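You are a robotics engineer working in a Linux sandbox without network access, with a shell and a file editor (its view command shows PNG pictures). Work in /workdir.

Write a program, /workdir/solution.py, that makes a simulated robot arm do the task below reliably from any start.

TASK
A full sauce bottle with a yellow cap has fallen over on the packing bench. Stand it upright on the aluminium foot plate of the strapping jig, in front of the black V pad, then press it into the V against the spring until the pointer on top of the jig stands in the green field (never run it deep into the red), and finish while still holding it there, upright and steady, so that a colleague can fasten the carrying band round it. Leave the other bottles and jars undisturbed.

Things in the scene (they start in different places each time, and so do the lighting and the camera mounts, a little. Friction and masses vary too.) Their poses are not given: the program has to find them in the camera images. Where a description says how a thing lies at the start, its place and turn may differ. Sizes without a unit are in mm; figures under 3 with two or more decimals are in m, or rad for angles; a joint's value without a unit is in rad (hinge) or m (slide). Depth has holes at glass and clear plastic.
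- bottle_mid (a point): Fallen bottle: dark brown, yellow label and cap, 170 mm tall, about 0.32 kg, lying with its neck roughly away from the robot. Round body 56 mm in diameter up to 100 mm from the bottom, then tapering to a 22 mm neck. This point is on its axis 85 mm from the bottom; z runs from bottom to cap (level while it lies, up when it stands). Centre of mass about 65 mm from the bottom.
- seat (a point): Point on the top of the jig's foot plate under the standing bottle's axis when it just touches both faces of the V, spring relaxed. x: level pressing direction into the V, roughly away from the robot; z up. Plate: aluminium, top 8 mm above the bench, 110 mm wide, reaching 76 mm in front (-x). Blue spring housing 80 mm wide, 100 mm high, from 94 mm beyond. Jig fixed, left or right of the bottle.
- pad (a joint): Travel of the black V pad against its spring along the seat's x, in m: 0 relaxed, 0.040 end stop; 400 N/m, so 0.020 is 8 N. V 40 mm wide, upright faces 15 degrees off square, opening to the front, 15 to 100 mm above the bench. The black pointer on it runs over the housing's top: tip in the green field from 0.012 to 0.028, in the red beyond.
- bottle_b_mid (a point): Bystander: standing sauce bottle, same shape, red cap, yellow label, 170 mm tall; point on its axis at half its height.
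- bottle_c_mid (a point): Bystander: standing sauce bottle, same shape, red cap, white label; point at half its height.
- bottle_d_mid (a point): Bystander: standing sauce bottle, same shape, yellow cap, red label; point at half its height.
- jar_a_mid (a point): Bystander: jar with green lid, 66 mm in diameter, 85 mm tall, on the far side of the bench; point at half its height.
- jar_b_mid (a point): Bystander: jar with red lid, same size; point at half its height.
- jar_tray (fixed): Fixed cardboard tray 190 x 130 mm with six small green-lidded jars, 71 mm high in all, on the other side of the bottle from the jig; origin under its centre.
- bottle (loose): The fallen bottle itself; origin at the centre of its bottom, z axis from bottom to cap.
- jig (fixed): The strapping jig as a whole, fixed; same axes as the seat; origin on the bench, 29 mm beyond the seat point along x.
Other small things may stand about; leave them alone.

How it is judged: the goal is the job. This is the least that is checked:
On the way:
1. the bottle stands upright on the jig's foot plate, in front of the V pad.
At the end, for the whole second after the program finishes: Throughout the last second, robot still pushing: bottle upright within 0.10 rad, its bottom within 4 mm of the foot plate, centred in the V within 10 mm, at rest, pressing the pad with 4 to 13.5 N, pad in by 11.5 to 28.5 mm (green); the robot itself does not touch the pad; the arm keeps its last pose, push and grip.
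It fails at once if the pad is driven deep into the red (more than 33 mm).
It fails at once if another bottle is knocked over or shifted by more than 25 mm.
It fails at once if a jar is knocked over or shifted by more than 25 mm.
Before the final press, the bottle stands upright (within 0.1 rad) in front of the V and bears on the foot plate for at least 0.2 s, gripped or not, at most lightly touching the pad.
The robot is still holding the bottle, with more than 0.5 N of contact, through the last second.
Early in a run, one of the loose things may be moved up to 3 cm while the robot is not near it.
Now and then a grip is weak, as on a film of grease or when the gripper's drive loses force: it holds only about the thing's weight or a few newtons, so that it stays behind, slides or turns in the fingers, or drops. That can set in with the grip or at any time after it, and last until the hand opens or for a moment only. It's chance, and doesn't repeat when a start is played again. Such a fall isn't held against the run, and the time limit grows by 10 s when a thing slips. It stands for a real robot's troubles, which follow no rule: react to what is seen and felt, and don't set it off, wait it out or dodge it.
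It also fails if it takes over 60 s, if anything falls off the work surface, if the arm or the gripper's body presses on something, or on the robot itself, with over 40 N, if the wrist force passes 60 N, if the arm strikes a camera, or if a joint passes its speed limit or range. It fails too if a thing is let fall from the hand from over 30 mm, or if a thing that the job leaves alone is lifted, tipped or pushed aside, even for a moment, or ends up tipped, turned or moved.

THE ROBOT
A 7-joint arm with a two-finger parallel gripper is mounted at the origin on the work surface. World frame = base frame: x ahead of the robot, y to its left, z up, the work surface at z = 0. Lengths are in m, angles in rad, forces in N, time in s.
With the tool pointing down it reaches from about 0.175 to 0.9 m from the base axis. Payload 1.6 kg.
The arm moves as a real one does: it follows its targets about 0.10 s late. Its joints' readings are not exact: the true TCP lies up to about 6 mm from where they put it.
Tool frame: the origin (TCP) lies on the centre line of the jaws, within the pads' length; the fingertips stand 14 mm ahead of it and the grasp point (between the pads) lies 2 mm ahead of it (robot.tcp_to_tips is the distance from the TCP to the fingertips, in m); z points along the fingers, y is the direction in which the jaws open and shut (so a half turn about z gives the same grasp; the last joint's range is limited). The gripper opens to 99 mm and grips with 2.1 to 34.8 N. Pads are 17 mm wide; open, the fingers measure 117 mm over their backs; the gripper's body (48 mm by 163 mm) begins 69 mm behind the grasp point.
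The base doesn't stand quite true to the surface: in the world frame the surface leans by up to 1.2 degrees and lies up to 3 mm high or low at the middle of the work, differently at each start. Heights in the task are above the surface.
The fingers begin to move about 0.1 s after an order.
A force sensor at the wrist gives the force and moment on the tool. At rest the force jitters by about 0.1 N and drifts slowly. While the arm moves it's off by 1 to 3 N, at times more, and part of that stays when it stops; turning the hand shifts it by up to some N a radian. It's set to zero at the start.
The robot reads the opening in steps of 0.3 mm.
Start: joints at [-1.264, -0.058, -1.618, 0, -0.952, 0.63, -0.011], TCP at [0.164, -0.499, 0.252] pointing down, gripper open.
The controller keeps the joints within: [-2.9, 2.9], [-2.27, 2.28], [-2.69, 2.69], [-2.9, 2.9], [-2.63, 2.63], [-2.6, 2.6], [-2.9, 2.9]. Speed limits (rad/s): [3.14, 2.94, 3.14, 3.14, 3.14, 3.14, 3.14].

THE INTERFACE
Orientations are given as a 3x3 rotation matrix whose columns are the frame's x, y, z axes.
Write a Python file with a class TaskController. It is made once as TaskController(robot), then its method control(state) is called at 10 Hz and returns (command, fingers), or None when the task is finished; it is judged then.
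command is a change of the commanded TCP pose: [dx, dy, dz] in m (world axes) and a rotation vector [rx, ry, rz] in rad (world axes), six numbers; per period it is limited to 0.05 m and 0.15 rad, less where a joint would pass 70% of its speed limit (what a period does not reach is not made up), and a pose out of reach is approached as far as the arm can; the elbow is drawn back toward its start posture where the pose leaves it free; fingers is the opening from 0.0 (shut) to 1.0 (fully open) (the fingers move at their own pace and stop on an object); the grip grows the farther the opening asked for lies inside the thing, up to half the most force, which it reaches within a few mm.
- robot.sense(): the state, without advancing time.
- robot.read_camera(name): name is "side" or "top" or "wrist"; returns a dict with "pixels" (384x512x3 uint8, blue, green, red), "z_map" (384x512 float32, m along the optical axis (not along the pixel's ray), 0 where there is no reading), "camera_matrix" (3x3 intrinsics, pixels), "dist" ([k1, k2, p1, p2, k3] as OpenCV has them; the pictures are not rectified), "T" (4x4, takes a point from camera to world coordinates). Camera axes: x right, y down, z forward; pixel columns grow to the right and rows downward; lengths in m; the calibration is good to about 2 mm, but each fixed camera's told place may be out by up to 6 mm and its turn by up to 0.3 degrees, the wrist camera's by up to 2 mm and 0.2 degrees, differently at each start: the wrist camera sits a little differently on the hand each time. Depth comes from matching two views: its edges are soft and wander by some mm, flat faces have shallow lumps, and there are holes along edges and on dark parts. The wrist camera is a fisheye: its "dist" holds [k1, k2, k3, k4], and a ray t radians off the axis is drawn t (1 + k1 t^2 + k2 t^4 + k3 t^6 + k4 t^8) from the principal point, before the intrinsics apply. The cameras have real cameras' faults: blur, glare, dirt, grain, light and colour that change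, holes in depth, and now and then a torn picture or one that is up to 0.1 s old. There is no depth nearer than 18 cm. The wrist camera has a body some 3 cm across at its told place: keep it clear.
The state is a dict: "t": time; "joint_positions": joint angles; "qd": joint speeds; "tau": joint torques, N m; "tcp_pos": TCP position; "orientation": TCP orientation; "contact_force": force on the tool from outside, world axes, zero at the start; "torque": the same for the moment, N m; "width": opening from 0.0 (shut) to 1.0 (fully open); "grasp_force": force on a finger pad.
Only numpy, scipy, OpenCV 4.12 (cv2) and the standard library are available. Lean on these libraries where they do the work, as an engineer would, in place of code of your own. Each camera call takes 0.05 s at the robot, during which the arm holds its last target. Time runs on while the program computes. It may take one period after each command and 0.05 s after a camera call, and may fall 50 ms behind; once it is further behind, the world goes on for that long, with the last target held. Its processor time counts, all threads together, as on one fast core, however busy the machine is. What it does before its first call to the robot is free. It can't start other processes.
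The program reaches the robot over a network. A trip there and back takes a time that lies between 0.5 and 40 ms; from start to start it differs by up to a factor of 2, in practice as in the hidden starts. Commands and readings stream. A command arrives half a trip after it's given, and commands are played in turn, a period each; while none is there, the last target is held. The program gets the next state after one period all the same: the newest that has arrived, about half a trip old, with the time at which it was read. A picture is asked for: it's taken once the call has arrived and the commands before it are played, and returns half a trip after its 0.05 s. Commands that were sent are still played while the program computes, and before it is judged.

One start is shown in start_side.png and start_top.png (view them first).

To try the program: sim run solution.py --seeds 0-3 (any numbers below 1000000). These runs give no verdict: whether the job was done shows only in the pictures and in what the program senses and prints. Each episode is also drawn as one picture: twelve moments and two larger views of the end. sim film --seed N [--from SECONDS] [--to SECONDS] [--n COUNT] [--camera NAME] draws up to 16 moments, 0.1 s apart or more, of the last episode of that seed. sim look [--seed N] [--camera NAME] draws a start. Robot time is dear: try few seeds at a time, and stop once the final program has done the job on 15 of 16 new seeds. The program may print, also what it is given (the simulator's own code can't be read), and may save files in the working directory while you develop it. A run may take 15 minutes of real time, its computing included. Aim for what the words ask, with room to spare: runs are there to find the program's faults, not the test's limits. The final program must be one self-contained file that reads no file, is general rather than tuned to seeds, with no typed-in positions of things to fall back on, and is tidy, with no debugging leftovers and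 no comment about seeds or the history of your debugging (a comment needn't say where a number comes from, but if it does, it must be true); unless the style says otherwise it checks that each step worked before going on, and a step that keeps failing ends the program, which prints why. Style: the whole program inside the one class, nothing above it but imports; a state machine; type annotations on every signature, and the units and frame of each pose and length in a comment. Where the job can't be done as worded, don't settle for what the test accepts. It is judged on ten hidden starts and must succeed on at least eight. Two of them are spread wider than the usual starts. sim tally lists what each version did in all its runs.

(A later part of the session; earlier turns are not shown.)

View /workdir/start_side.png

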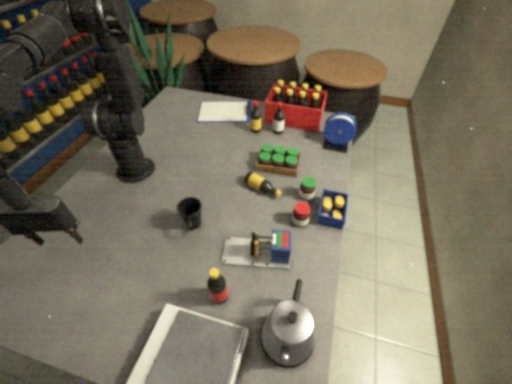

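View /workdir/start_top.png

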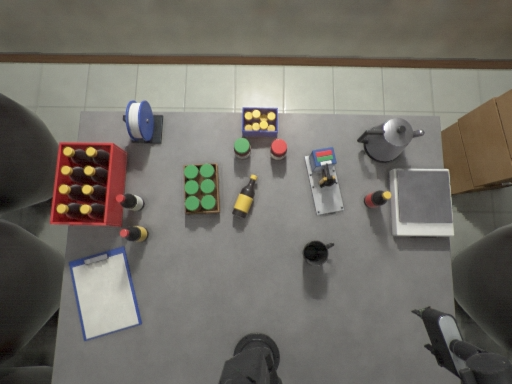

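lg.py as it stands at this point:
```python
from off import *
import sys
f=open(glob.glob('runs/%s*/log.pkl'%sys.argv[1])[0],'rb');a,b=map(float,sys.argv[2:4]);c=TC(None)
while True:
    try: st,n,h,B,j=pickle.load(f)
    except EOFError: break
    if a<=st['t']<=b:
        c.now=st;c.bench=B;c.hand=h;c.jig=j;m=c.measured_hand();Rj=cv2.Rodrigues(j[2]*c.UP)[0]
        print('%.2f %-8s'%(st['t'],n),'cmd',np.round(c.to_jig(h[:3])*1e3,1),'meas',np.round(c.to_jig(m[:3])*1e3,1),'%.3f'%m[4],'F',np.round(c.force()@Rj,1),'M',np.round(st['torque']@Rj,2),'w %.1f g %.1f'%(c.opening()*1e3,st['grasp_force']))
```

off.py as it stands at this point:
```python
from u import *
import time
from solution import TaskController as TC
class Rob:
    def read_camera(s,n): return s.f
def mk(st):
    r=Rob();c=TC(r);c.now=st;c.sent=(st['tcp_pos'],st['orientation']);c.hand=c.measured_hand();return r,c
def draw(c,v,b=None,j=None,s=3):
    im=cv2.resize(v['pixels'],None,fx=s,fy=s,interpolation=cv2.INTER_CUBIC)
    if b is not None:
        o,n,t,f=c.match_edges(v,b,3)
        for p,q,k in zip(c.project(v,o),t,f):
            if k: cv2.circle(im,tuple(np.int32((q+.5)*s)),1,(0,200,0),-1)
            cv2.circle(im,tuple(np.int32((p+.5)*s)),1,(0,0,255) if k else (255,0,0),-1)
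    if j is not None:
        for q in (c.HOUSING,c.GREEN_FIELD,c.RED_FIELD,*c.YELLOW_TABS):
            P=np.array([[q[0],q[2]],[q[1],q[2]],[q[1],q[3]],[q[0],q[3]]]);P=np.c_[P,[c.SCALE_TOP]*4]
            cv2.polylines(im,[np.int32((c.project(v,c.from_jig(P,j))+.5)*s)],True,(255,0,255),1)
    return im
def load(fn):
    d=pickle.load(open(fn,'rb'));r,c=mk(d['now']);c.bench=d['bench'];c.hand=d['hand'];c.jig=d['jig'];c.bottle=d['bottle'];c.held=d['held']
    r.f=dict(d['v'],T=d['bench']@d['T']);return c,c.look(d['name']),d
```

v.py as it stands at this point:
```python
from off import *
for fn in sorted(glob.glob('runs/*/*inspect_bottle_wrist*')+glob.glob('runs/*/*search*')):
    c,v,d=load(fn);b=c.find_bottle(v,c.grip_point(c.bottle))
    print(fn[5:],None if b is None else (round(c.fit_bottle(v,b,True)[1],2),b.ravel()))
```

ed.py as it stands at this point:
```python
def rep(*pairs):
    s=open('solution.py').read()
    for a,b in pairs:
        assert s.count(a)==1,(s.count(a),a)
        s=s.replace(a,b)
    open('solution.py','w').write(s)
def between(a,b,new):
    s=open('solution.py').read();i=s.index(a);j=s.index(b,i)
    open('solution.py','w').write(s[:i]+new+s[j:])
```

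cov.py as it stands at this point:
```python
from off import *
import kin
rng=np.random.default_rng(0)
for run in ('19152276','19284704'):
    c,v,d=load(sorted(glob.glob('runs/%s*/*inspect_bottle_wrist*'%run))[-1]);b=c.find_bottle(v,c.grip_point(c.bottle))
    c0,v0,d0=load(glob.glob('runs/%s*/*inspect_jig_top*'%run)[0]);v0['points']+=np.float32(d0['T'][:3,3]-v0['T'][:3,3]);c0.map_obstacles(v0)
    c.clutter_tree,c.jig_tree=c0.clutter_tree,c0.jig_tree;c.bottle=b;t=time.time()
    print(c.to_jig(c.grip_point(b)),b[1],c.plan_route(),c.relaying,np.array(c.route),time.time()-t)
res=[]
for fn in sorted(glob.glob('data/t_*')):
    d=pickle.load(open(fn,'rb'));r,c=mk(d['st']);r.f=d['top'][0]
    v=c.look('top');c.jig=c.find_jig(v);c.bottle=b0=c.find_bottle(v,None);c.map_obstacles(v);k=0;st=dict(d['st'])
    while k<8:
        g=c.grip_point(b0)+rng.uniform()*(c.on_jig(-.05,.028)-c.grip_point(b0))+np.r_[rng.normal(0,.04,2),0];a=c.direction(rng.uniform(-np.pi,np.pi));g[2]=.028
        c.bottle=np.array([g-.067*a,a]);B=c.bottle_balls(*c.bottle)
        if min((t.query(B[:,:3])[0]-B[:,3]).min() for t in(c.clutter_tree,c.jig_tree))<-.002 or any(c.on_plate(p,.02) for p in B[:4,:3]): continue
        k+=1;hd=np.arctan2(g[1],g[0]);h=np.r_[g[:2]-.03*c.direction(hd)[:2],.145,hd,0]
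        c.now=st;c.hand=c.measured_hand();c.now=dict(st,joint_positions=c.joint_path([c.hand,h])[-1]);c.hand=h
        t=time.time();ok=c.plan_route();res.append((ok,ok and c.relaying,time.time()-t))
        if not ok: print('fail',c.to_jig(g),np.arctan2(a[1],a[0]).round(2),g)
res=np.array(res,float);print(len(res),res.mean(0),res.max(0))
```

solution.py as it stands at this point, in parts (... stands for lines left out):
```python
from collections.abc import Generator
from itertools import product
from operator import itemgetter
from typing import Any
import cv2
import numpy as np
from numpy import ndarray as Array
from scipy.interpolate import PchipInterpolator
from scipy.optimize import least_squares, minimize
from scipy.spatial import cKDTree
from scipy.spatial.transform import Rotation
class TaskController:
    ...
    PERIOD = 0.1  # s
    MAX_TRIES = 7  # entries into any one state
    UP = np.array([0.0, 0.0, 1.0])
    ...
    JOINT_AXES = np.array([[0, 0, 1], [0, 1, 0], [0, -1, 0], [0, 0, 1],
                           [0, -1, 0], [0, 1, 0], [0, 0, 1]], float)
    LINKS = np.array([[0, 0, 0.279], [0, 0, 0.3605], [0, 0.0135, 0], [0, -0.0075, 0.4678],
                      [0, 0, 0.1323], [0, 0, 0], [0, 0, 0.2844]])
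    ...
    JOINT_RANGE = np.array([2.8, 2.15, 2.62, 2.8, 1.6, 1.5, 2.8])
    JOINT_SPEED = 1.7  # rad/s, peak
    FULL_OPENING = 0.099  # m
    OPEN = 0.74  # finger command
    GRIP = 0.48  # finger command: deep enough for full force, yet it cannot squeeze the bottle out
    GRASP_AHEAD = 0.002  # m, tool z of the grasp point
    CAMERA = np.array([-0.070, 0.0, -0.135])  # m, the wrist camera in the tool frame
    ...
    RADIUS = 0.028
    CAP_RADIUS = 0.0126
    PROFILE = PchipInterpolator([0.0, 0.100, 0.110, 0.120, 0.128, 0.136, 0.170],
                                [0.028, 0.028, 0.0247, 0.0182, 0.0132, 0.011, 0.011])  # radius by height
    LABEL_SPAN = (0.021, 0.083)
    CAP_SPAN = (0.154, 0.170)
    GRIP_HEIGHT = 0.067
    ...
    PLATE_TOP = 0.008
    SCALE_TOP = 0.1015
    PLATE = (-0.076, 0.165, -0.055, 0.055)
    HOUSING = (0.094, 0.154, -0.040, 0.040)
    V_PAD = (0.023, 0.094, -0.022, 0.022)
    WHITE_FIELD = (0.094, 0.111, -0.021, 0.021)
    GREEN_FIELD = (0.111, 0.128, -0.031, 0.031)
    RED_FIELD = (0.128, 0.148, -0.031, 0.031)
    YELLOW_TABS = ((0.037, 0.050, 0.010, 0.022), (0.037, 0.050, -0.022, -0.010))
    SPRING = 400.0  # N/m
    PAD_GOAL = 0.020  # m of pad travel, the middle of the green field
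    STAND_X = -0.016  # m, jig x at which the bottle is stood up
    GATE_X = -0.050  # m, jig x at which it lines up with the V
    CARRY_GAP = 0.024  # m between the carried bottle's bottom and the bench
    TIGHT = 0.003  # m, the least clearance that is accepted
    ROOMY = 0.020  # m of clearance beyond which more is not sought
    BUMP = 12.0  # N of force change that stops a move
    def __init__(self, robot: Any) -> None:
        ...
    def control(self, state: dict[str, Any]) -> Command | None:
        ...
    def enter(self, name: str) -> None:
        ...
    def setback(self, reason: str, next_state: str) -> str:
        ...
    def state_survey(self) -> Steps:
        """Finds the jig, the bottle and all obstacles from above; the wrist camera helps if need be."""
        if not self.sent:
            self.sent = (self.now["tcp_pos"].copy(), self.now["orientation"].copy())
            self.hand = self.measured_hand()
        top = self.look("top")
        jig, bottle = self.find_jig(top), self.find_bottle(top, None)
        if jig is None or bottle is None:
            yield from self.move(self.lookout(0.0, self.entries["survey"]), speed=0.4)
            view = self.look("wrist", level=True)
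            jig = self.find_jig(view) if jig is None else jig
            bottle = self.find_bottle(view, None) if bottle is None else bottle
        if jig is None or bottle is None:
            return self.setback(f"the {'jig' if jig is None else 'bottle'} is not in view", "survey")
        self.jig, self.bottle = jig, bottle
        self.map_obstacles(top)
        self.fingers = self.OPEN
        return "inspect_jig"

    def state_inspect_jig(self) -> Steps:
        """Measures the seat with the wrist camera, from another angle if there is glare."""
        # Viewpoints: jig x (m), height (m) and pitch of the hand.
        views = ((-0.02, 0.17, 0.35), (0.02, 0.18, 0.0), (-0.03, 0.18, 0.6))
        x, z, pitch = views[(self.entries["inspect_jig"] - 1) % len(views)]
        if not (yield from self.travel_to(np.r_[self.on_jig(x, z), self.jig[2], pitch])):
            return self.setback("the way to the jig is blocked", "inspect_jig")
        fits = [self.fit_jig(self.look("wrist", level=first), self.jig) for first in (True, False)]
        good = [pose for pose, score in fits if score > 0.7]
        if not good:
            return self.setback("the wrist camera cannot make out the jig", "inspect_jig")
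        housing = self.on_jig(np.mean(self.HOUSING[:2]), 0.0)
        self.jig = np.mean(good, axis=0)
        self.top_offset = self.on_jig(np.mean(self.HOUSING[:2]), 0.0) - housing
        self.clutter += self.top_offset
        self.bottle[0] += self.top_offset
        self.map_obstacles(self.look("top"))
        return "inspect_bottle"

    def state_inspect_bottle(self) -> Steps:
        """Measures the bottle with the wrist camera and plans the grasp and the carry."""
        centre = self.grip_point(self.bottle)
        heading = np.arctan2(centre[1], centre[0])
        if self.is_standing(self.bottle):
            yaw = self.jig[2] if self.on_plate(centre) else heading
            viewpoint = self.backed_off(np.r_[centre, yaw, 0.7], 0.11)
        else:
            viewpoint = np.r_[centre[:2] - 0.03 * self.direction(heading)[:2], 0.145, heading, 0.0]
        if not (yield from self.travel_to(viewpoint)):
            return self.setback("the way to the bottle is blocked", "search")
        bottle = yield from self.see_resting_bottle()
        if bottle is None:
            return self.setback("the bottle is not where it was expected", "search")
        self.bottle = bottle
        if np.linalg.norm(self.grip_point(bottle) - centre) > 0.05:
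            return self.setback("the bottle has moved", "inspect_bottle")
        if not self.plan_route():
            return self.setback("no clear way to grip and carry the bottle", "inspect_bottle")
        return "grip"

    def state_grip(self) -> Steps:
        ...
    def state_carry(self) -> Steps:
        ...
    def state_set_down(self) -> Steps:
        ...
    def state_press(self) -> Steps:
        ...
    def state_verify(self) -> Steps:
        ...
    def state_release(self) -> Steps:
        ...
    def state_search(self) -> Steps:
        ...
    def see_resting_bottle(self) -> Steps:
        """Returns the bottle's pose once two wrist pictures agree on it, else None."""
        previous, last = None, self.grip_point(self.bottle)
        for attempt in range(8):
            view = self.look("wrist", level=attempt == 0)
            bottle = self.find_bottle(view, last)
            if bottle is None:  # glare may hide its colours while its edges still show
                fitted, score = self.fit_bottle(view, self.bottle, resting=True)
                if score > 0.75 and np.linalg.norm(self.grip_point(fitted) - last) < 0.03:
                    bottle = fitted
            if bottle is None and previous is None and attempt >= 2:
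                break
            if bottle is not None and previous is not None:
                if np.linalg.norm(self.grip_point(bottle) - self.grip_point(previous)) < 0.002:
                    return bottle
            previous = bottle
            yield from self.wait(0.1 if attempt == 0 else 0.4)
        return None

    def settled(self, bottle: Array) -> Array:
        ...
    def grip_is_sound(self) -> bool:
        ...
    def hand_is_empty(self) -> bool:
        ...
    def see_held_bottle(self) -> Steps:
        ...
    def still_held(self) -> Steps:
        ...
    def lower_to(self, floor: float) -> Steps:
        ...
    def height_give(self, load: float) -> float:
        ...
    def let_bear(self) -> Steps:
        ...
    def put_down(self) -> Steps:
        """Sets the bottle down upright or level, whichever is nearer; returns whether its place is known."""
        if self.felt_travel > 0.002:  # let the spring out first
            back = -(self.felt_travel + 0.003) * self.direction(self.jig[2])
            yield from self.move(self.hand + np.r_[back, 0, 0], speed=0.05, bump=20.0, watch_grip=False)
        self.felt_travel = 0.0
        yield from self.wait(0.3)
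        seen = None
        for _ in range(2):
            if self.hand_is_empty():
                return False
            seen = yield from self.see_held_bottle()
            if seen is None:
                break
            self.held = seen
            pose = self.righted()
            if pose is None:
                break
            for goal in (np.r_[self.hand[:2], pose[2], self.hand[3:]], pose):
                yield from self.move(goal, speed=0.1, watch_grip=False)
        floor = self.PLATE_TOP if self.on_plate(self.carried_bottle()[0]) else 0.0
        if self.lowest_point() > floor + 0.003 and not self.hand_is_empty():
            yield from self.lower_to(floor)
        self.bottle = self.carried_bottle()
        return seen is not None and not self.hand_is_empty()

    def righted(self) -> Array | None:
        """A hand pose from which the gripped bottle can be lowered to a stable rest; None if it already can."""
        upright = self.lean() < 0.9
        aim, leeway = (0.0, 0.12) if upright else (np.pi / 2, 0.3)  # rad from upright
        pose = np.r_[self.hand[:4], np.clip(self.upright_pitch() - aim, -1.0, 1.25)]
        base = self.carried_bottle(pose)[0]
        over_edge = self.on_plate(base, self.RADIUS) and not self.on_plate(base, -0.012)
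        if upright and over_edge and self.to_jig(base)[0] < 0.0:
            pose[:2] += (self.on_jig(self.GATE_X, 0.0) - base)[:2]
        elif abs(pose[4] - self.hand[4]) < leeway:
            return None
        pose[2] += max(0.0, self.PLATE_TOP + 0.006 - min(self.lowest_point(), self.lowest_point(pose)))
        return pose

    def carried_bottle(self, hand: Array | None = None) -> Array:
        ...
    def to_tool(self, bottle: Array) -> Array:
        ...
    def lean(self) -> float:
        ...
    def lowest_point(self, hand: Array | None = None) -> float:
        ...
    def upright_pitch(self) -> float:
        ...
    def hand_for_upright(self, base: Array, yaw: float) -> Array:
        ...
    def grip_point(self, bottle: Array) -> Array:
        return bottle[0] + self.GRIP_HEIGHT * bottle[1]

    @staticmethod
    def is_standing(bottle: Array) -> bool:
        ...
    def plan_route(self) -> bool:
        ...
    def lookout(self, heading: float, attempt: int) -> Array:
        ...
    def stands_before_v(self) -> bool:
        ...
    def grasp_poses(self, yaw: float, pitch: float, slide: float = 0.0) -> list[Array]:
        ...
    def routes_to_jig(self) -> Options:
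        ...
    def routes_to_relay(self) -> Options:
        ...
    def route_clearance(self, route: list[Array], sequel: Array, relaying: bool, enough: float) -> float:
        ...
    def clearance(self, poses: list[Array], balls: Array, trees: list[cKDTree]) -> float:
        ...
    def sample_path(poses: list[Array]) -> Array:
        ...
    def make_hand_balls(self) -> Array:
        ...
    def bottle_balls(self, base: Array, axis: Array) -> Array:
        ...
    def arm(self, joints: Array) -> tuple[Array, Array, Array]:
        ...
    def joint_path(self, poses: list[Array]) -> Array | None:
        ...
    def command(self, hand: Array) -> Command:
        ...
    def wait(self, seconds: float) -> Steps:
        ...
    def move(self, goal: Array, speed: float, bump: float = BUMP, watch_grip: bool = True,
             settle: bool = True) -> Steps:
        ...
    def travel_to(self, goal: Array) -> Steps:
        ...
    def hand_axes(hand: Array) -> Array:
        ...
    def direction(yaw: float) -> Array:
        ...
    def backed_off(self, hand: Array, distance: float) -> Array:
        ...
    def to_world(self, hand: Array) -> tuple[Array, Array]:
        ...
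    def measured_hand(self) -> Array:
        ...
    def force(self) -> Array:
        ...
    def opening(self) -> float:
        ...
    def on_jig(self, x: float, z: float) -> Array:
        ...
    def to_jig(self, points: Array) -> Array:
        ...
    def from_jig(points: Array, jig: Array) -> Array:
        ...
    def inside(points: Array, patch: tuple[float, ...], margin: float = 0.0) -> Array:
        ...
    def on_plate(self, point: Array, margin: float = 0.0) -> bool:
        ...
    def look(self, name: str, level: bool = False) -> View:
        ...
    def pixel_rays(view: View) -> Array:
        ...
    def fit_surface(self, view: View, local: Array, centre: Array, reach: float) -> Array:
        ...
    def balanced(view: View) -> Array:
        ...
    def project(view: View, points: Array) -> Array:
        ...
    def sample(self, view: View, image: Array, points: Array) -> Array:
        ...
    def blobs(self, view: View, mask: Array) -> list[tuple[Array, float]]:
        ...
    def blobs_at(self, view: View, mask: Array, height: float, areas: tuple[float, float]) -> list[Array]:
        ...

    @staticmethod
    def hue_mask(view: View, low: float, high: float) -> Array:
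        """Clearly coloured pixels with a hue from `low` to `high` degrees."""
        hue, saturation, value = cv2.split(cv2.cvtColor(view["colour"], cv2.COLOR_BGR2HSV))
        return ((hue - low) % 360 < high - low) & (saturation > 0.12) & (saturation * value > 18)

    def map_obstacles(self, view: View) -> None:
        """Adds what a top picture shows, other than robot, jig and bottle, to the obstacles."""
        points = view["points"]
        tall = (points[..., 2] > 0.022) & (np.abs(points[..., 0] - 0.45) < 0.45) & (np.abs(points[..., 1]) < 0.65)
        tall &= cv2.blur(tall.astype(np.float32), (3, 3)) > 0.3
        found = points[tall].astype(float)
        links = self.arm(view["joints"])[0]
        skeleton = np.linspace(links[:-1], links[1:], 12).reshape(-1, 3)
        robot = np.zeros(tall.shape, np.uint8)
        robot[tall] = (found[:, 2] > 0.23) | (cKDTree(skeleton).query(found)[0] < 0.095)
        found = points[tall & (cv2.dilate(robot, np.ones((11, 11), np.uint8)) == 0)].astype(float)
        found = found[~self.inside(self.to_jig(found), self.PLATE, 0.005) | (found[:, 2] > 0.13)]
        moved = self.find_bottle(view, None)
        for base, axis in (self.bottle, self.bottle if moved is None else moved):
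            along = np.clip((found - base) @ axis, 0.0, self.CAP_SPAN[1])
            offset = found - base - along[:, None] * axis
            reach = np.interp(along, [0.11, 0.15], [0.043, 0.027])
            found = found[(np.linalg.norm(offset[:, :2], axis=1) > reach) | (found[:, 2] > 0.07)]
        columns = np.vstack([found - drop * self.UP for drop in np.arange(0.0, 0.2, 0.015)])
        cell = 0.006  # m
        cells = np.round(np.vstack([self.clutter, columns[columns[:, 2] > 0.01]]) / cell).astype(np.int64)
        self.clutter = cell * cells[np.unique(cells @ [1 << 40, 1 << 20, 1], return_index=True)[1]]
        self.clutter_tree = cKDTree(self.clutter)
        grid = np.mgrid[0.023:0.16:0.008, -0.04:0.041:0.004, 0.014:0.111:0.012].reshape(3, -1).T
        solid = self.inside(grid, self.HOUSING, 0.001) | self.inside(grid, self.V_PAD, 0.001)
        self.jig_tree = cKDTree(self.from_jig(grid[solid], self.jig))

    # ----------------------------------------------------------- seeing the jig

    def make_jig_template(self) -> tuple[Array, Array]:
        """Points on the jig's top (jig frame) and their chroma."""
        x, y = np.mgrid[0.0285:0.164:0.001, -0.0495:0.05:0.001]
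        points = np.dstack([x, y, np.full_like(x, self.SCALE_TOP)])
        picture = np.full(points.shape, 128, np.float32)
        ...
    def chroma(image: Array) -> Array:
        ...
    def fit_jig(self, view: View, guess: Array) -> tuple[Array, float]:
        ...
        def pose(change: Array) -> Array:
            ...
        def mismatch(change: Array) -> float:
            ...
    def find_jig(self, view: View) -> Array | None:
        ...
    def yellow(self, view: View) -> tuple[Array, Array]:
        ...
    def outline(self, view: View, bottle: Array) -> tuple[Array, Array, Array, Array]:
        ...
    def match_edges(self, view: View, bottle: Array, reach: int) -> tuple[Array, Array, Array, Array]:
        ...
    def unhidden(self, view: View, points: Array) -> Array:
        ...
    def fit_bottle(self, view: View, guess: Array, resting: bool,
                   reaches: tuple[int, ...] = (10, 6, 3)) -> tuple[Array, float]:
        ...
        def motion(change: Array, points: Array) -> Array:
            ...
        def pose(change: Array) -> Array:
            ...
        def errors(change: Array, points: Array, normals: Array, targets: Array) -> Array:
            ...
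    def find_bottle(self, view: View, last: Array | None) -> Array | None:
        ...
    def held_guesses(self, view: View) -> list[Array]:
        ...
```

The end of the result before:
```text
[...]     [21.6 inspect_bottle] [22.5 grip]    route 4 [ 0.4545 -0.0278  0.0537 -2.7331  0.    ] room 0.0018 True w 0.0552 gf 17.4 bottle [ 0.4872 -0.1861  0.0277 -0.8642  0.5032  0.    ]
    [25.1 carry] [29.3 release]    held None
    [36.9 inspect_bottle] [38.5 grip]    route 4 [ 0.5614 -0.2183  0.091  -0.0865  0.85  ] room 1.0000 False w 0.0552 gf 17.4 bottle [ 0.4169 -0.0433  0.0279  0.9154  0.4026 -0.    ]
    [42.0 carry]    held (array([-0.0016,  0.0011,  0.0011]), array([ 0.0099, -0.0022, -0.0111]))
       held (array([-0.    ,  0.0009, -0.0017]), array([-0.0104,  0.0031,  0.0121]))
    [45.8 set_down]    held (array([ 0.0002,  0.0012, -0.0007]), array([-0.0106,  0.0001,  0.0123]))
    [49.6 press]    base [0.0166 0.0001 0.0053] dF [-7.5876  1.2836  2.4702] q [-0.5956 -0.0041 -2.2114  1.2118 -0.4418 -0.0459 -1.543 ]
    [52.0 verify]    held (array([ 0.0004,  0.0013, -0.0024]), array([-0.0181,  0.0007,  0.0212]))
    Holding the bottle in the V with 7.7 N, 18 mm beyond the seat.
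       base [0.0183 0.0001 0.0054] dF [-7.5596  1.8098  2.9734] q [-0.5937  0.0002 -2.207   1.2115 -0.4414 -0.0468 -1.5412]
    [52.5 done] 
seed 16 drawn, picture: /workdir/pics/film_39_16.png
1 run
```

```bash
cd /workdir; sed -i 's/c\[1\] > .8/c[1] > .7/' dbg.txt; python3 lg.py 19703697 10 14.8 | awk 'NR%2'; python3 lg.py 19703697 19.8 21; sim film --seed 16 --from 10 --to 25 --n 16 --camera wrist; python3 lg.py 19703697 29 37 | awk 'NR%5==0'
```

```text
10.04 carry    cmd [-53.6  26.6  87.2] meas [-57.4  46.7  85.5] 0.457 F [ 0.9  0.2 -3.9] M [ 0.07  0.52 -0.01] w 55.2 g 17.4
10.24 release  cmd [-52.9  21.7  87.9] meas [-54.7  29.4  88.9] 0.608 F [ 0.5 -0.1 -0.4] M [ 0.05  0.28 -0.01] w 62.6 g 0.0
10.44 release  cmd [-52.9  21.7  87.9] meas [-55.2  22.3  88.4] 0.654 F [-0.1  1.6 -0.2] M [0.09 0.43 0.04] w 64.2 g 0.1
10.70 release  cmd [-52.9  21.7  93.7] meas [-52.2  21.7  89.3] 0.659 F [0.7 0.6 0.9] M [0.03 0.38 0.  ] w 54.5 g 17.3
10.90 release  cmd [-52.9  21.7  93.7] meas [-53.9  22.4  91.7] 0.655 F [ 0.2  1.  -2. ] M [0.09 0.63 0.03] w 54.5 g 17.3
11.10 release  cmd [-52.9  21.7  93.7] meas [-53.   21.8  94. ] 0.658 F [ 0.7  0.7 -2.9] M [0.07 0.63 0.02] w 54.5 g 17.3
11.30 release  cmd [-52.9  21.7  93.7] meas [-55.9  22.8  92.6] 0.601 F [ 0.7  0.6 -4.1] M [ 0.07  0.62 -0.01] w 54.5 g 17.3
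11.50 release  cmd [-52.9  21.7  93.7] meas [-49.3  21.   96. ] 0.482 F [ 2.1  0.7 -2.9] M [0.04 0.34 0.  ] w 54.5 g 17.3
11.70 release  cmd [-52.9  21.7  93.7] meas [-54.2  22.6  92.4] 0.462 F [ 0.7  0.5 -3.6] M [ 0.06  0.47 -0.  ] w 54.5 g 17.3
11.96 release  cmd [-52.9  21.7  93.7] meas [-53.4  22.   94.4] 0.465 F [ 1.1  0.6 -3.3] M [ 0.05  0.43 -0.  ] w 54.5 g 17.3
12.16 release  cmd [-52.9  21.7  93.7] meas [-53.1  21.7  94. ] 0.465 F [ 0.7  0.7 -3. ] M [0.07 0.41 0.01] w 54.5 g 17.3
12.36 release  cmd [-52.9  21.7  92.3] meas [-53.   21.6  93.8] 0.465 F [ 0.7  0.7 -2.8] M [0.07 0.42 0.01] w 54.5 g 17.3
12.56 release  cmd [-52.9  21.7  90.9] meas [-52.7  21.3  93.1] 0.465 F [ 0.9  0.8 -2.7] M [0.07 0.41 0.02] w 54.5 g 17.3
12.76 release  cmd [-52.9  21.7  89.5] meas [-52.9  21.3  91.3] 0.464 F [ 1.2  0.2 -3.2] M [ 0.05  0.42 -0.  ] w 54.5 g 17.3
12.96 release  cmd [-52.9  21.7  88.1] meas [-52.9  21.5  89.8] 0.465 F [ 1.2  0.7 -3. ] M [0.07 0.41 0.  ] w 54.5 g 17.3
13.16 release  cmd [-52.9  21.7  86.7] meas [-52.9  21.5  88.4] 0.465 F [ 1.1  0.5 -3.1] M [ 0.06  0.4  -0.01] w 54.5 g 17.3
13.36 release  cmd [-52.9  21.7  87.3] meas [-52.5  21.4  87.4] 0.466 F [ 0.8  1.1 -0.2] M [0.14 0.31 0.02] w 54.5 g 17.4
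13.56 release  cmd [-52.9  21.7  87.3] meas [-52.2  21.5  87.4] 0.466 F [ 1.4  0.5 -0.8] M [ 0.05  0.35 -0.01] w 54.5 g 17.3
13.76 release  cmd [-54.7  21.8  90.8] meas [-52.3  21.5  87.8] 0.467 F [1.5 0.6 1. ] M [ 0.06  0.2  -0.01] w 72.6 g 0.0
13.96 release  cmd [-66.8  22.6 115.1] meas [-55.1  21.8  90.7] 0.463 F [ 1.7 -0.  -0.4] M [ 0.04  0.2  -0.02] w 73.3 g 0.0
14.16 release  cmd [-81.9  23.5 145.4] meas [-66.8  22.6 114.3] 0.463 F [1.2 0.4 0.3] M [0.07 0.2  0.02] w 73.3 g 0.0
14.36 release  cmd [-88.7  24.  158.8] meas [-80.3  23.  146.9] 0.470 F [0.3 1.3 1.4] M [ 0.05  0.23 -0.  ] w 73.3 g 0.0
14.56 release  cmd [-88.7  24.  158.8] meas [-87.5  23.5 161. ] 0.470 F [1.1 0.6 0.6] M [0.05 0.21 0.  ] w 73.3 g 0.0
14.76 inspect_bottle cmd [-92.5  23.5 158.9] meas [-88.8  23.9 158. ] 0.463 F [1.  0.5 0.5] M [0.06 0.21 0.  ] w 73.3 g 0.0
19.91 grip     cmd [-162.2   38.8   80.9] meas [-161.4   37.9   92.3] 0.006 F [0.7 0.4 0.6] M [ 0.03 -0.04  0.01] w 73.3 g 0.0
20.01 grip     cmd [-162.1   39.3   71.2] meas [-160.9   37.8   89.8] 0.006 F [1.3 1.  0.4] M [ 0.04 -0.04  0.01] w 73.3 g 0.0
20.11 grip     cmd [-162.    39.9   59.7] meas [-161.1   38.    82.8] 0.005 F [ 0.6 -0.1  0.8] M [ 0.01 -0.03 -0.01] w 73.3 g 0.0
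20.21 grip     cmd [-161.8   40.5   48.2] meas [-161.8   38.6   72.1] 0.002 F [ 1.5  0.7 -0.4] M [ 0.03 -0.02  0.  ] w 73.3 g 0.0
20.31 grip     cmd [-161.7   41.    38.5] meas [-162.2   39.5   60.1] 0.000 F [ 1.6 -0.2  1.2] M [ 0.01 -0.04 -0.01] w 73.3 g 0.0
20.41 grip     cmd [-162.2   40.4   48.6] meas [-162.2   40.4   48.6] -0.001 F [1.6 3.4 9.4] M [ 0.14  0.1  -0.07] w 73.3 g 3.4
20.51 release  cmd [-162.2   40.4   48.6] meas [-162.8   41.    40.2] -0.003 F [2.6 1.8 2.9] M [ 0.01 -0.12 -0.01] w 73.3 g 2.1
20.61 release  cmd [-162.2   40.4   52.5] meas [-164.1   41.3   43.8] -0.006 F [ 0.3  0.2 -0. ] M [ 0.02  0.   -0.01] w 73.3 g 0.0
20.71 release  cmd [-162.2   40.4   63.6] meas [-161.3   40.4   49.8] 0.002 F [ 1.1 -0.1  0.5] M [ 0.01 -0.07  0.  ] w 73.3 g 0.0
20.81 release  cmd [-162.2   40.4   79.7] meas [-162.    40.5   53.9] 0.001 F [ 0.6 -0.1 -0.5] M [ 0.01 -0.02  0.01] w 73.3 g 0.0
20.91 release  cmd [-162.2   40.4   97.5] meas [-163.1   40.6   63.1] -0.003 F [ 1.4 -0.2 -1. ] M [ 0.01 -0.03 -0.01] w 73.3 g 0.0
picture: /workdir/pics/part_0_16.png
29.47 release  cmd [-173.   180.5   53.7] meas [-173.2  180.4   53.9] 0.001 F [-1.7  0.8 -3.6] M [ 0.    0.15 -0.05] w 55.2 g 17.4
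30.17 release  cmd [-173.   180.5   50.6] meas [-172.9  180.4   53.9] 0.001 F [-1.9  0.5 -3.6] M [-0.    0.17 -0.05] w 55.2 g 17.4
30.67 release  cmd [-173.   180.5   37.3] meas [-173.3  180.6   40.5] 0.001 F [-1.1  0.1 -3.5] M [-0.02  0.12 -0.03] w 55.2 g 17.4
31.17 release  cmd [-173.   180.5   35.9] meas [-173.   180.6   37.4] 0.001 F [-1.4  0.4 -3.2] M [-0.03  0.14 -0.05] w 55.2 g 17.4
31.67 release  cmd [-173.   180.5   32.4] meas [-173.   180.4   34. ] 0.001 F [-1.3  0.9 -3. ] M [-0.02  0.13 -0.04] w 55.2 g 17.4
32.17 release  cmd [-173.   180.5   30.7] meas [-172.8  180.4   30.8] 0.000 F [-2.8  0.4  4.4] M [ 0.05  0.3  -0.04] w 55.2 g 17.4
32.67 release  cmd [-173.   180.5   45.8] meas [-172.6  180.4   31.1] -0.000 F [-1.   0.5  0.1] M [ 0.02  0.04 -0.04] w 73.3 g 0.0
33.17 release  cmd [-173.   180.5  110.7] meas [-171.5  179.9   96.7] -0.004 F [-2.1  0.8  0.7] M [ 0.04  0.08 -0.06] w 73.3 g 0.0
33.73 search   cmd [-174.8  178.5  112.4] meas [-173.2  180.4  110.5] 0.002 F [-1.7  0.4 -0.2] M [ 0.04  0.07 -0.06] w 73.3 g 0.0
34.23 search   cmd [-194.2  156.3  131.2] meas [-184.1  168.2  121.3] 0.001 F [-0.8  0.8 -0.6] M [ 0.04  0.05 -0.05] w 73.3 g 0.0
34.73 search   cmd [-230.   115.3  165.7] meas [-214.   133.8  150.4] 0.001 F [-0.4 -0.5  0.8] M [ 0.01  0.03 -0.03] w 73.3 g 0.0
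35.23 search   cmd [-272.7   66.5  206.9] meas [-255.1   86.8  190.2] 0.001 F [-1.1  1.1  1.1] M [0.02 0.01 0.  ] w 73.3 g 0.0
35.73 search   cmd [-310.7   23.   243.6] meas [-296.6   39.6  229.6] 0.001 F [-0.   0.3  1.3] M [0.01 0.01 0.01] w 73.3 g 0.0
36.23 search   cmd [-334.    -3.6  266.1] meas [-326.9    4.9  258.9] 0.000 F [-0.1  0.2  0. ] M [0.01 0.   0.  ] w 73.3 g 0.0
36.73 search   cmd [-338.    -8.2  270. ] meas [-338.1   -8.1  269.9] 0.001 F [0.3 0.2 0.2] M [ 0.02 -0.02  0.01] w 73.3 g 0.0
```

View /workdir/pics/part_0_16.png

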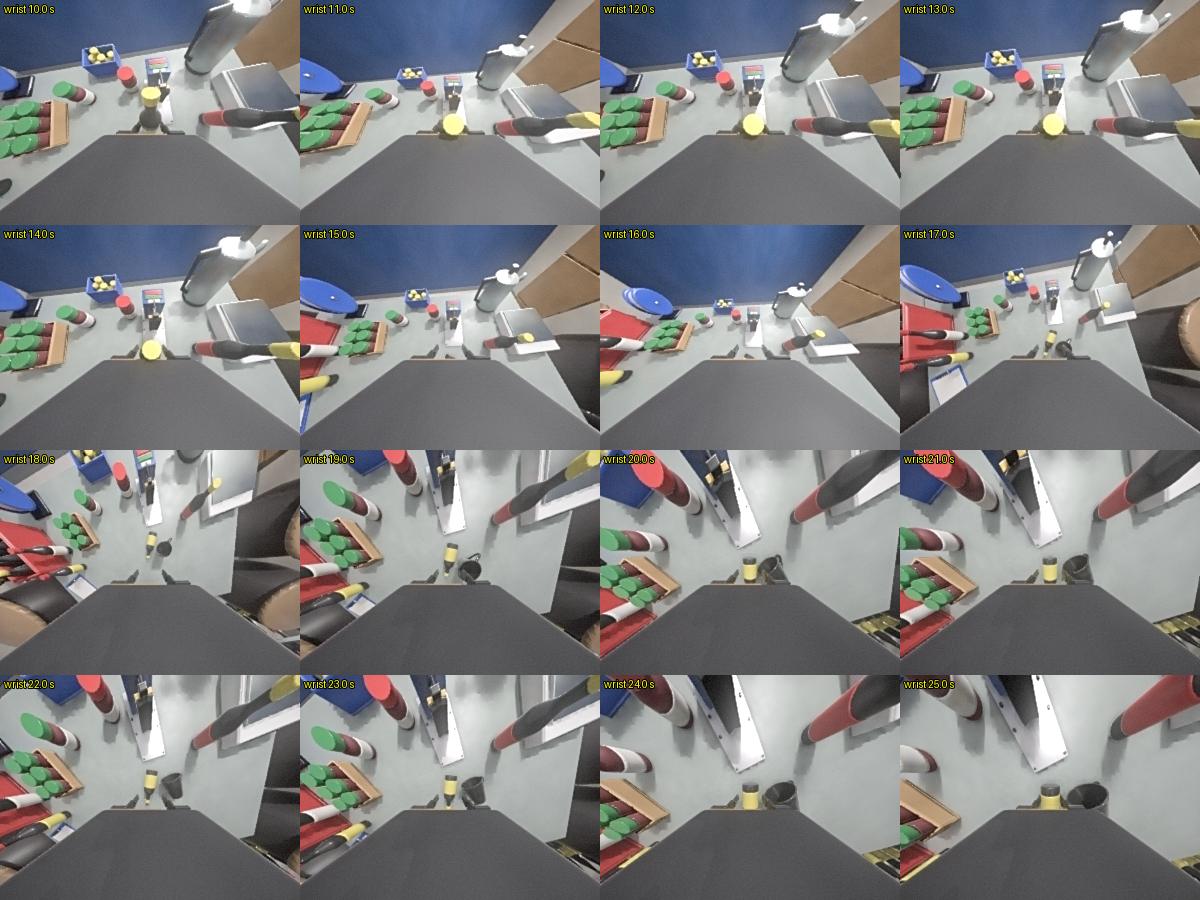

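```bash
cd /workdir; cat > v.py <<'E'
from off import *
ims=[]
for fn in sorted(glob.glob('runs/19703697*/*release_wrist*'))[:2]:
    c,v,d=load(fn);b,s=c.fit_bottle(v,c.carried_bottle(),False)
    for g in c.held_guesses(v):
        b2,s2=c.fit_bottle(v,g,False)
        if s2>s:b,s=b2,s2
    print(s,c.to_jig(b[0]),b[1]);ims.append(draw(c,v,b,s=3)[400:900,520:1020])
for fn in sorted(glob.glob('runs/19703697*/*inspect_bottle_wrist*'))[5:6]:
    c,v,d=load(fn);ims.append(draw(c,v,s=3)[400:900,520:1020]);h=v['points'][...,2]
    z=cv2.applyColorMap(np.clip(np.nan_to_num(h)/.12*255,0,255).astype('u1'),cv2.COLORMAP_TURBO);z[np.isnan(h)]=0;ims.append(cv2.resize(z,None,fx=3,fy=3,interpolation=0)[400:900,520:1020])
cv2.imwrite('pics/v.png',np.hstack(ims))
E
python3 v.py; sim film --seed 16 --from 13.3 --to 14.8 --n 8 --camera side
```

View /workdir/pics/v.png

View /workdir/pics/part_1_16.png

```text
1.0 [-0.0376  0.0195  0.0135] [-0.1916  0.0255  0.9811]
0.9375 [-0.0535  0.0209  0.015 ] [-0.0007 -0.0036  1.    ]
picture: /workdir/pics/part_1_16.png
```

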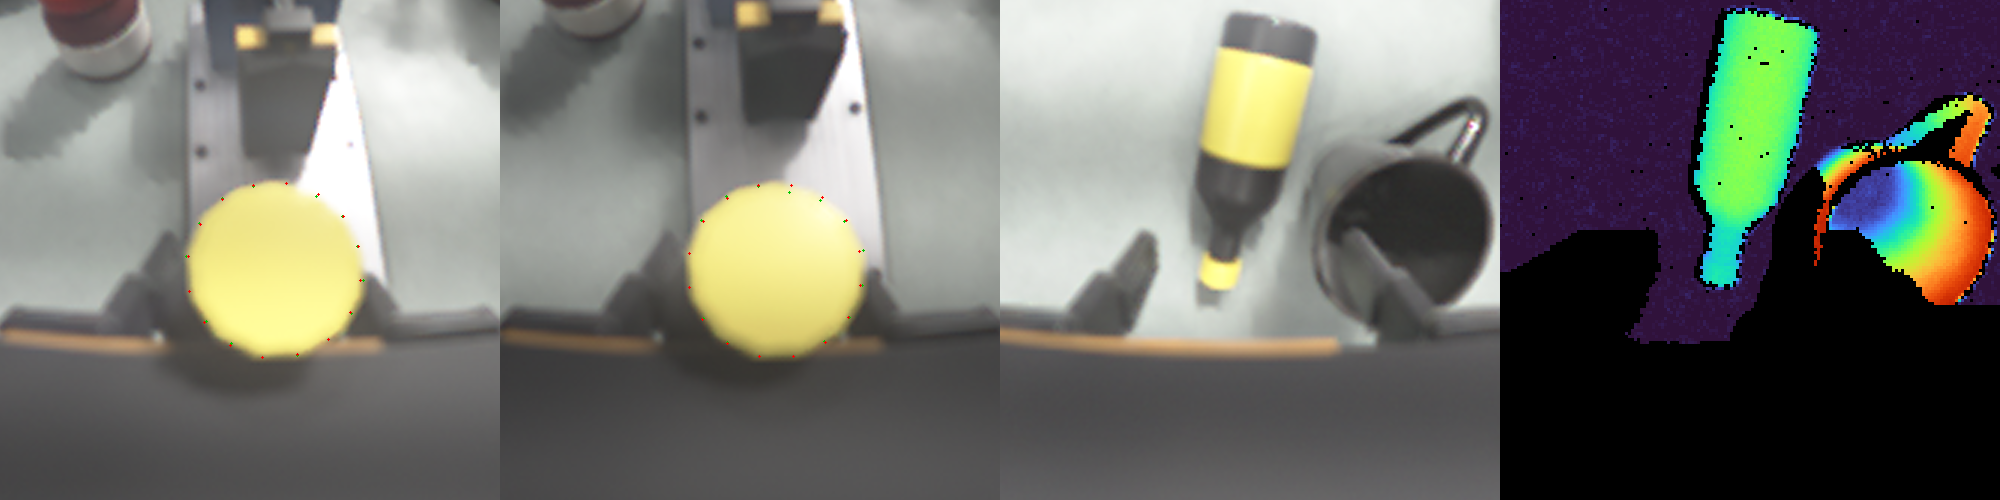

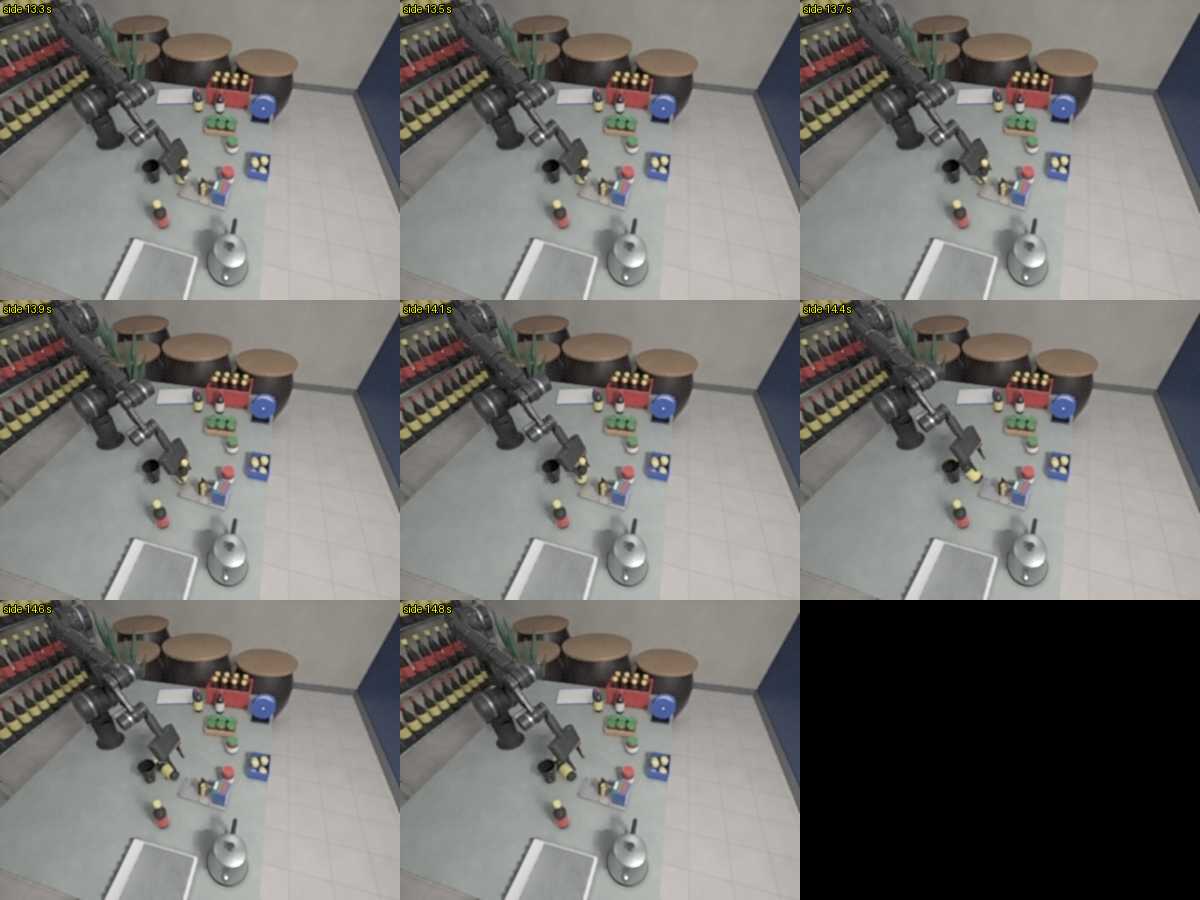

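```bash
cd /workdir; export OMP_NUM_THREADS=1 OPENBLAS_NUM_THREADS=1; python3 - <<'E'
from ed import *
between('    def map_obstacles','    # ----------------------------------------------------------- seeing the jig','''    def map_from_top(self, view: View) -> None:
        """Adds what a top picture shows, other than robot and bottle, to the obstacles."""
        points = view["points"]
        tall = (points[..., 2] > 0.022) & (np.abs(points[..., 0] - 0.45) < 0.45) & (np.abs(points[..., 1]) < 0.65)
        tall &= cv2.blur(tall.astype(np.float32), (3, 3)) > 0.3
        links = self.arm(view["joints"])[0]
        skeleton = cKDTree(np.linspace(links[:-1], links[1:], 12).reshape(-1, 3))
        robot = np.zeros(tall.shape, np.uint8)
        robot[tall] = (points[tall, 2] > 0.23) | (skeleton.query(points[tall])[0] < 0.095)
        found = points[tall & (cv2.dilate(robot, np.ones((11, 11), np.uint8)) == 0)]
        for bottle in (self.bottle, self.find_bottle(view, None)):
            if bottle is not None:
                found = found[~self.on_lying_bottle(found, bottle, 0.015)]
        self.add_obstacles(found)

    def map_from_wrist(self, view: View) -> None:
        """Adds the lying bottle's surroundings, which the wrist camera sees more sharply."""
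        points = view["points"]
        close = np.linalg.norm(points[..., :2] - self.grip_point(self.bottle)[:2], axis=-1) < 0.17
        tall = close & (points[..., 2] > 0.016) & (points[..., 2] < 0.12)
        tall[tall] = ~self.on_lying_bottle(points[tall], self.bottle, 0.008)
        self.add_obstacles(points[tall & (cv2.blur(tall.astype(np.float32), (5, 5)) > 0.3)])

    def on_lying_bottle(self, points: Array, bottle: Array, margin: float) -> Array:
        """Which points belong to a lying bottle, give or take `margin` (m)."""
        base, axis = bottle
        along = np.clip((points - base) @ axis, 0.0, self.CAP_SPAN[1])
        offset = np.linalg.norm((points - base - along[:, None] * axis)[:, :2], axis=1)
        return (offset < self.PROFILE(along) + margin) & (points[:, 2] < base[2] + self.RADIUS + 0.02)

    def add_obstacles(self, points: Array) -> None:
        """Adds points, filled down to the bench, to the clutter; the jig comes from its known shape."""
        points = points[~self.inside(self.to_jig(points), self.PLATE, 0.005) | (points[:, 2] > 0.13)]
        columns = np.vstack([points - drop * self.UP for drop in np.arange(0.0, 0.2, 0.015)])
        points = np.vstack([self.clutter, columns[columns[:, 2] > 0.01]])
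        cells = np.round(points / 0.005).astype(np.int64)  # one point is kept per 5 mm cube
        self.clutter = points[np.unique(cells @ [1 << 40, 1 << 20, 1], return_index=True)[1]]
        self.clutter_tree = cKDTree(self.clutter)
        grid = np.mgrid[0.023:0.16:0.008, -0.04:0.041:0.004, 0.014:0.111:0.012].reshape(3, -1).T
        solid = self.inside(grid, self.HOUSING, 0.001) | self.inside(grid, self.V_PAD, 0.001)
        self.jig_tree = cKDTree(self.from_jig(grid[solid], self.jig))

''')
s=open('solution.py').read().replace('self.map_obstacles(','self.map_from_top(');open('solution.py','w').write(s)
rep(
('''        bottle = yield from self.see_resting_bottle()
''','''        bottle, view = yield from self.see_resting_bottle()
'''),
('''        if not self.plan_route():''','''        if not self.is_standing(bottle):
            self.map_from_wrist(view)
        if not self.plan_route():'''),
('''"""Returns the bottle's pose once two wrist pictures agree on it, else None."""''','''"""Returns the bottle's pose once two wrist pictures agree on it (else None), and the last picture."""'''),
('''                    return bottle
            previous = bottle
            yield from self.wait(0.1 if attempt == 0 else 0.4)
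        return None
''','''                    return bottle, view
            previous = bottle
            yield from self.wait(0.1 if attempt == 0 else 0.4)
        return None, view
'''),
('not self.on_plate(base, -0.012)','not self.on_plate(base, -0.035)'),
('over_edge = ','near_edge = '),('and over_edge and','and near_edge and'),
('self.on_jig(self.GATE_X, 0.0) - base','self.on_jig(2 * self.STAND_X, 0.0) - base'),
('return seen is not None and not self.hand_is_empty()','return (seen is not None or self.relaying) and not self.hand_is_empty()'),
)
E
sed -i 's/map_obstacles/map_from_top/' pl.py cov.py
cat > v.py <<'E'
from off import *
for R in sorted(glob.glob('runs/1899*')+glob.glob('runs/19*')+glob.glob('runs/186*')):
    c0,v0,d0=load(glob.glob(R+'/*inspect_jig_top*')[0]);v0['points']+=np.float32(d0['T'][:3,3]-v0['T'][:3,3]);c0.map_from_top(v0)
    fs=sorted(glob.glob(R+'/*inspect_bottle_wrist*'))
    for fn in [fs[1]]+(fs[5:8:2] if '19703697' in R else []):
        c,v,d=load(fn);c.bottle=c.find_bottle(v,None);c.clutter=c0.clutter;c.add_obstacles(np.zeros((0,3)));o=[]
        for k in range(2):
            if k: t=time.time();c.map_from_wrist(v);o.append(round(time.time()-t,2))
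            ok=c.plan_route();o.append((c.relaying,c.route[1][3:].round(2),round(min(1,c.route_clearance(c.route,c.route[-1],True,-1)),4)) if ok else None)
        print(fn[5:22],o)
E
python3 v.py
```

```text
18674989_481/06_i [(False, array([-0.29, -0.72]), 1), 0.02, (False, array([-0.29, -0.72]), 1)]
18674989_982/06_i [(False, array([-0.02, -0.72]), 1), 0.02, (False, array([-0.02, -0.72]), 1)]
18675057_260/06_i [(False, array([ 0.23, -0.47]), 0.01), 0.02, (False, array([ 0.23, -0.47]), 0.01)]
18675218_99/06_in [(False, array([ 0.09, -0.72]), 1), 0.02, (False, array([ 0.09, -0.72]), 1)]
18999378_936/06_i [(False, array([-0.3 , -0.47]), 0.0126), 0.02, (False, array([-0.3 , -0.47]), 0.0078)]
18999501_930/06_i [(False, array([ 0.09, -0.72]), 1), 0.02, (False, array([ 0.09, -0.72]), 1)]
18999503_688/06_i [(False, array([-0.48, -0.72]), 1), 0.02, (False, array([-0.48, -0.72]), 1)]
18999695_286/06_i [(False, array([ 0.23, -0.47]), 1), 0.02, (False, array([ 0.23, -0.47]), 1)]
19040100_367/06_i [(False, array([-0.03, -0.72]), 1), 0.02, (False, array([-0.03, -0.72]), 1)]
19040972_428/06_i [(False, array([ 0.39, -0.72]), 0.0193), 0.02, (False, array([ 0.39, -0.72]), 0.0193)]
19047079_73/06_in [(True, array([0.44, 0.  ]), 1), 0.02, (True, array([0.44, 0.  ]), 1)]
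19060964_157/06_i [(False, array([-0.46, -0.72]), 1), 0.02, (False, array([-0.46, -0.72]), 1)]
19152276_994/06_i [(False, array([-0.6 , -0.72]), 1), 0.02, (False, array([-0.6 , -0.72]), 1)]
19195587_682/06_i [(False, array([-0.08, -0.47]), 1), 0.03, (False, array([-0.08, -0.72]), 0.0101)]
19241700_478/06_i [(False, array([-0.05, -0.72]), 1), 0.02, (False, array([-0.05, -0.72]), 1)]
19284704_651/06_i [(False, array([-0.61, -0.72]), 1), 0.02, (False, array([-0.61, -0.72]), 1)]
19535340_953/06_i [(False, array([-0.6 , -0.72]), 1), 0.02, (False, array([-0.6 , -0.72]), 1)]
19582942_962/06_i [(False, array([-0.07, -0.59]), 0.0175), 0.03, (False, array([-0.07, -0.47]), 0.0181)]
19637250_453/06_i [(False, array([-0.05, -0.72]), 1), 0.02, (False, array([-0.05, -0.72]), 1)]
19703697_478/06_i [(False, array([-0.61, -0.72]), 1), 0.02, (False, array([-0.61, -0.72]), 1)]
19703697_478/15_i [(False, array([ 2.58, -0.47]), 0.0123), 0.03, (True, array([-0.56, -0.35]), 0.012)]
19703697_478/18_i [(False, array([ 2.61, -0.47]), 0.0126), 0.03, (False, array([ 2.61, -0.59]), 0.0071)]
```

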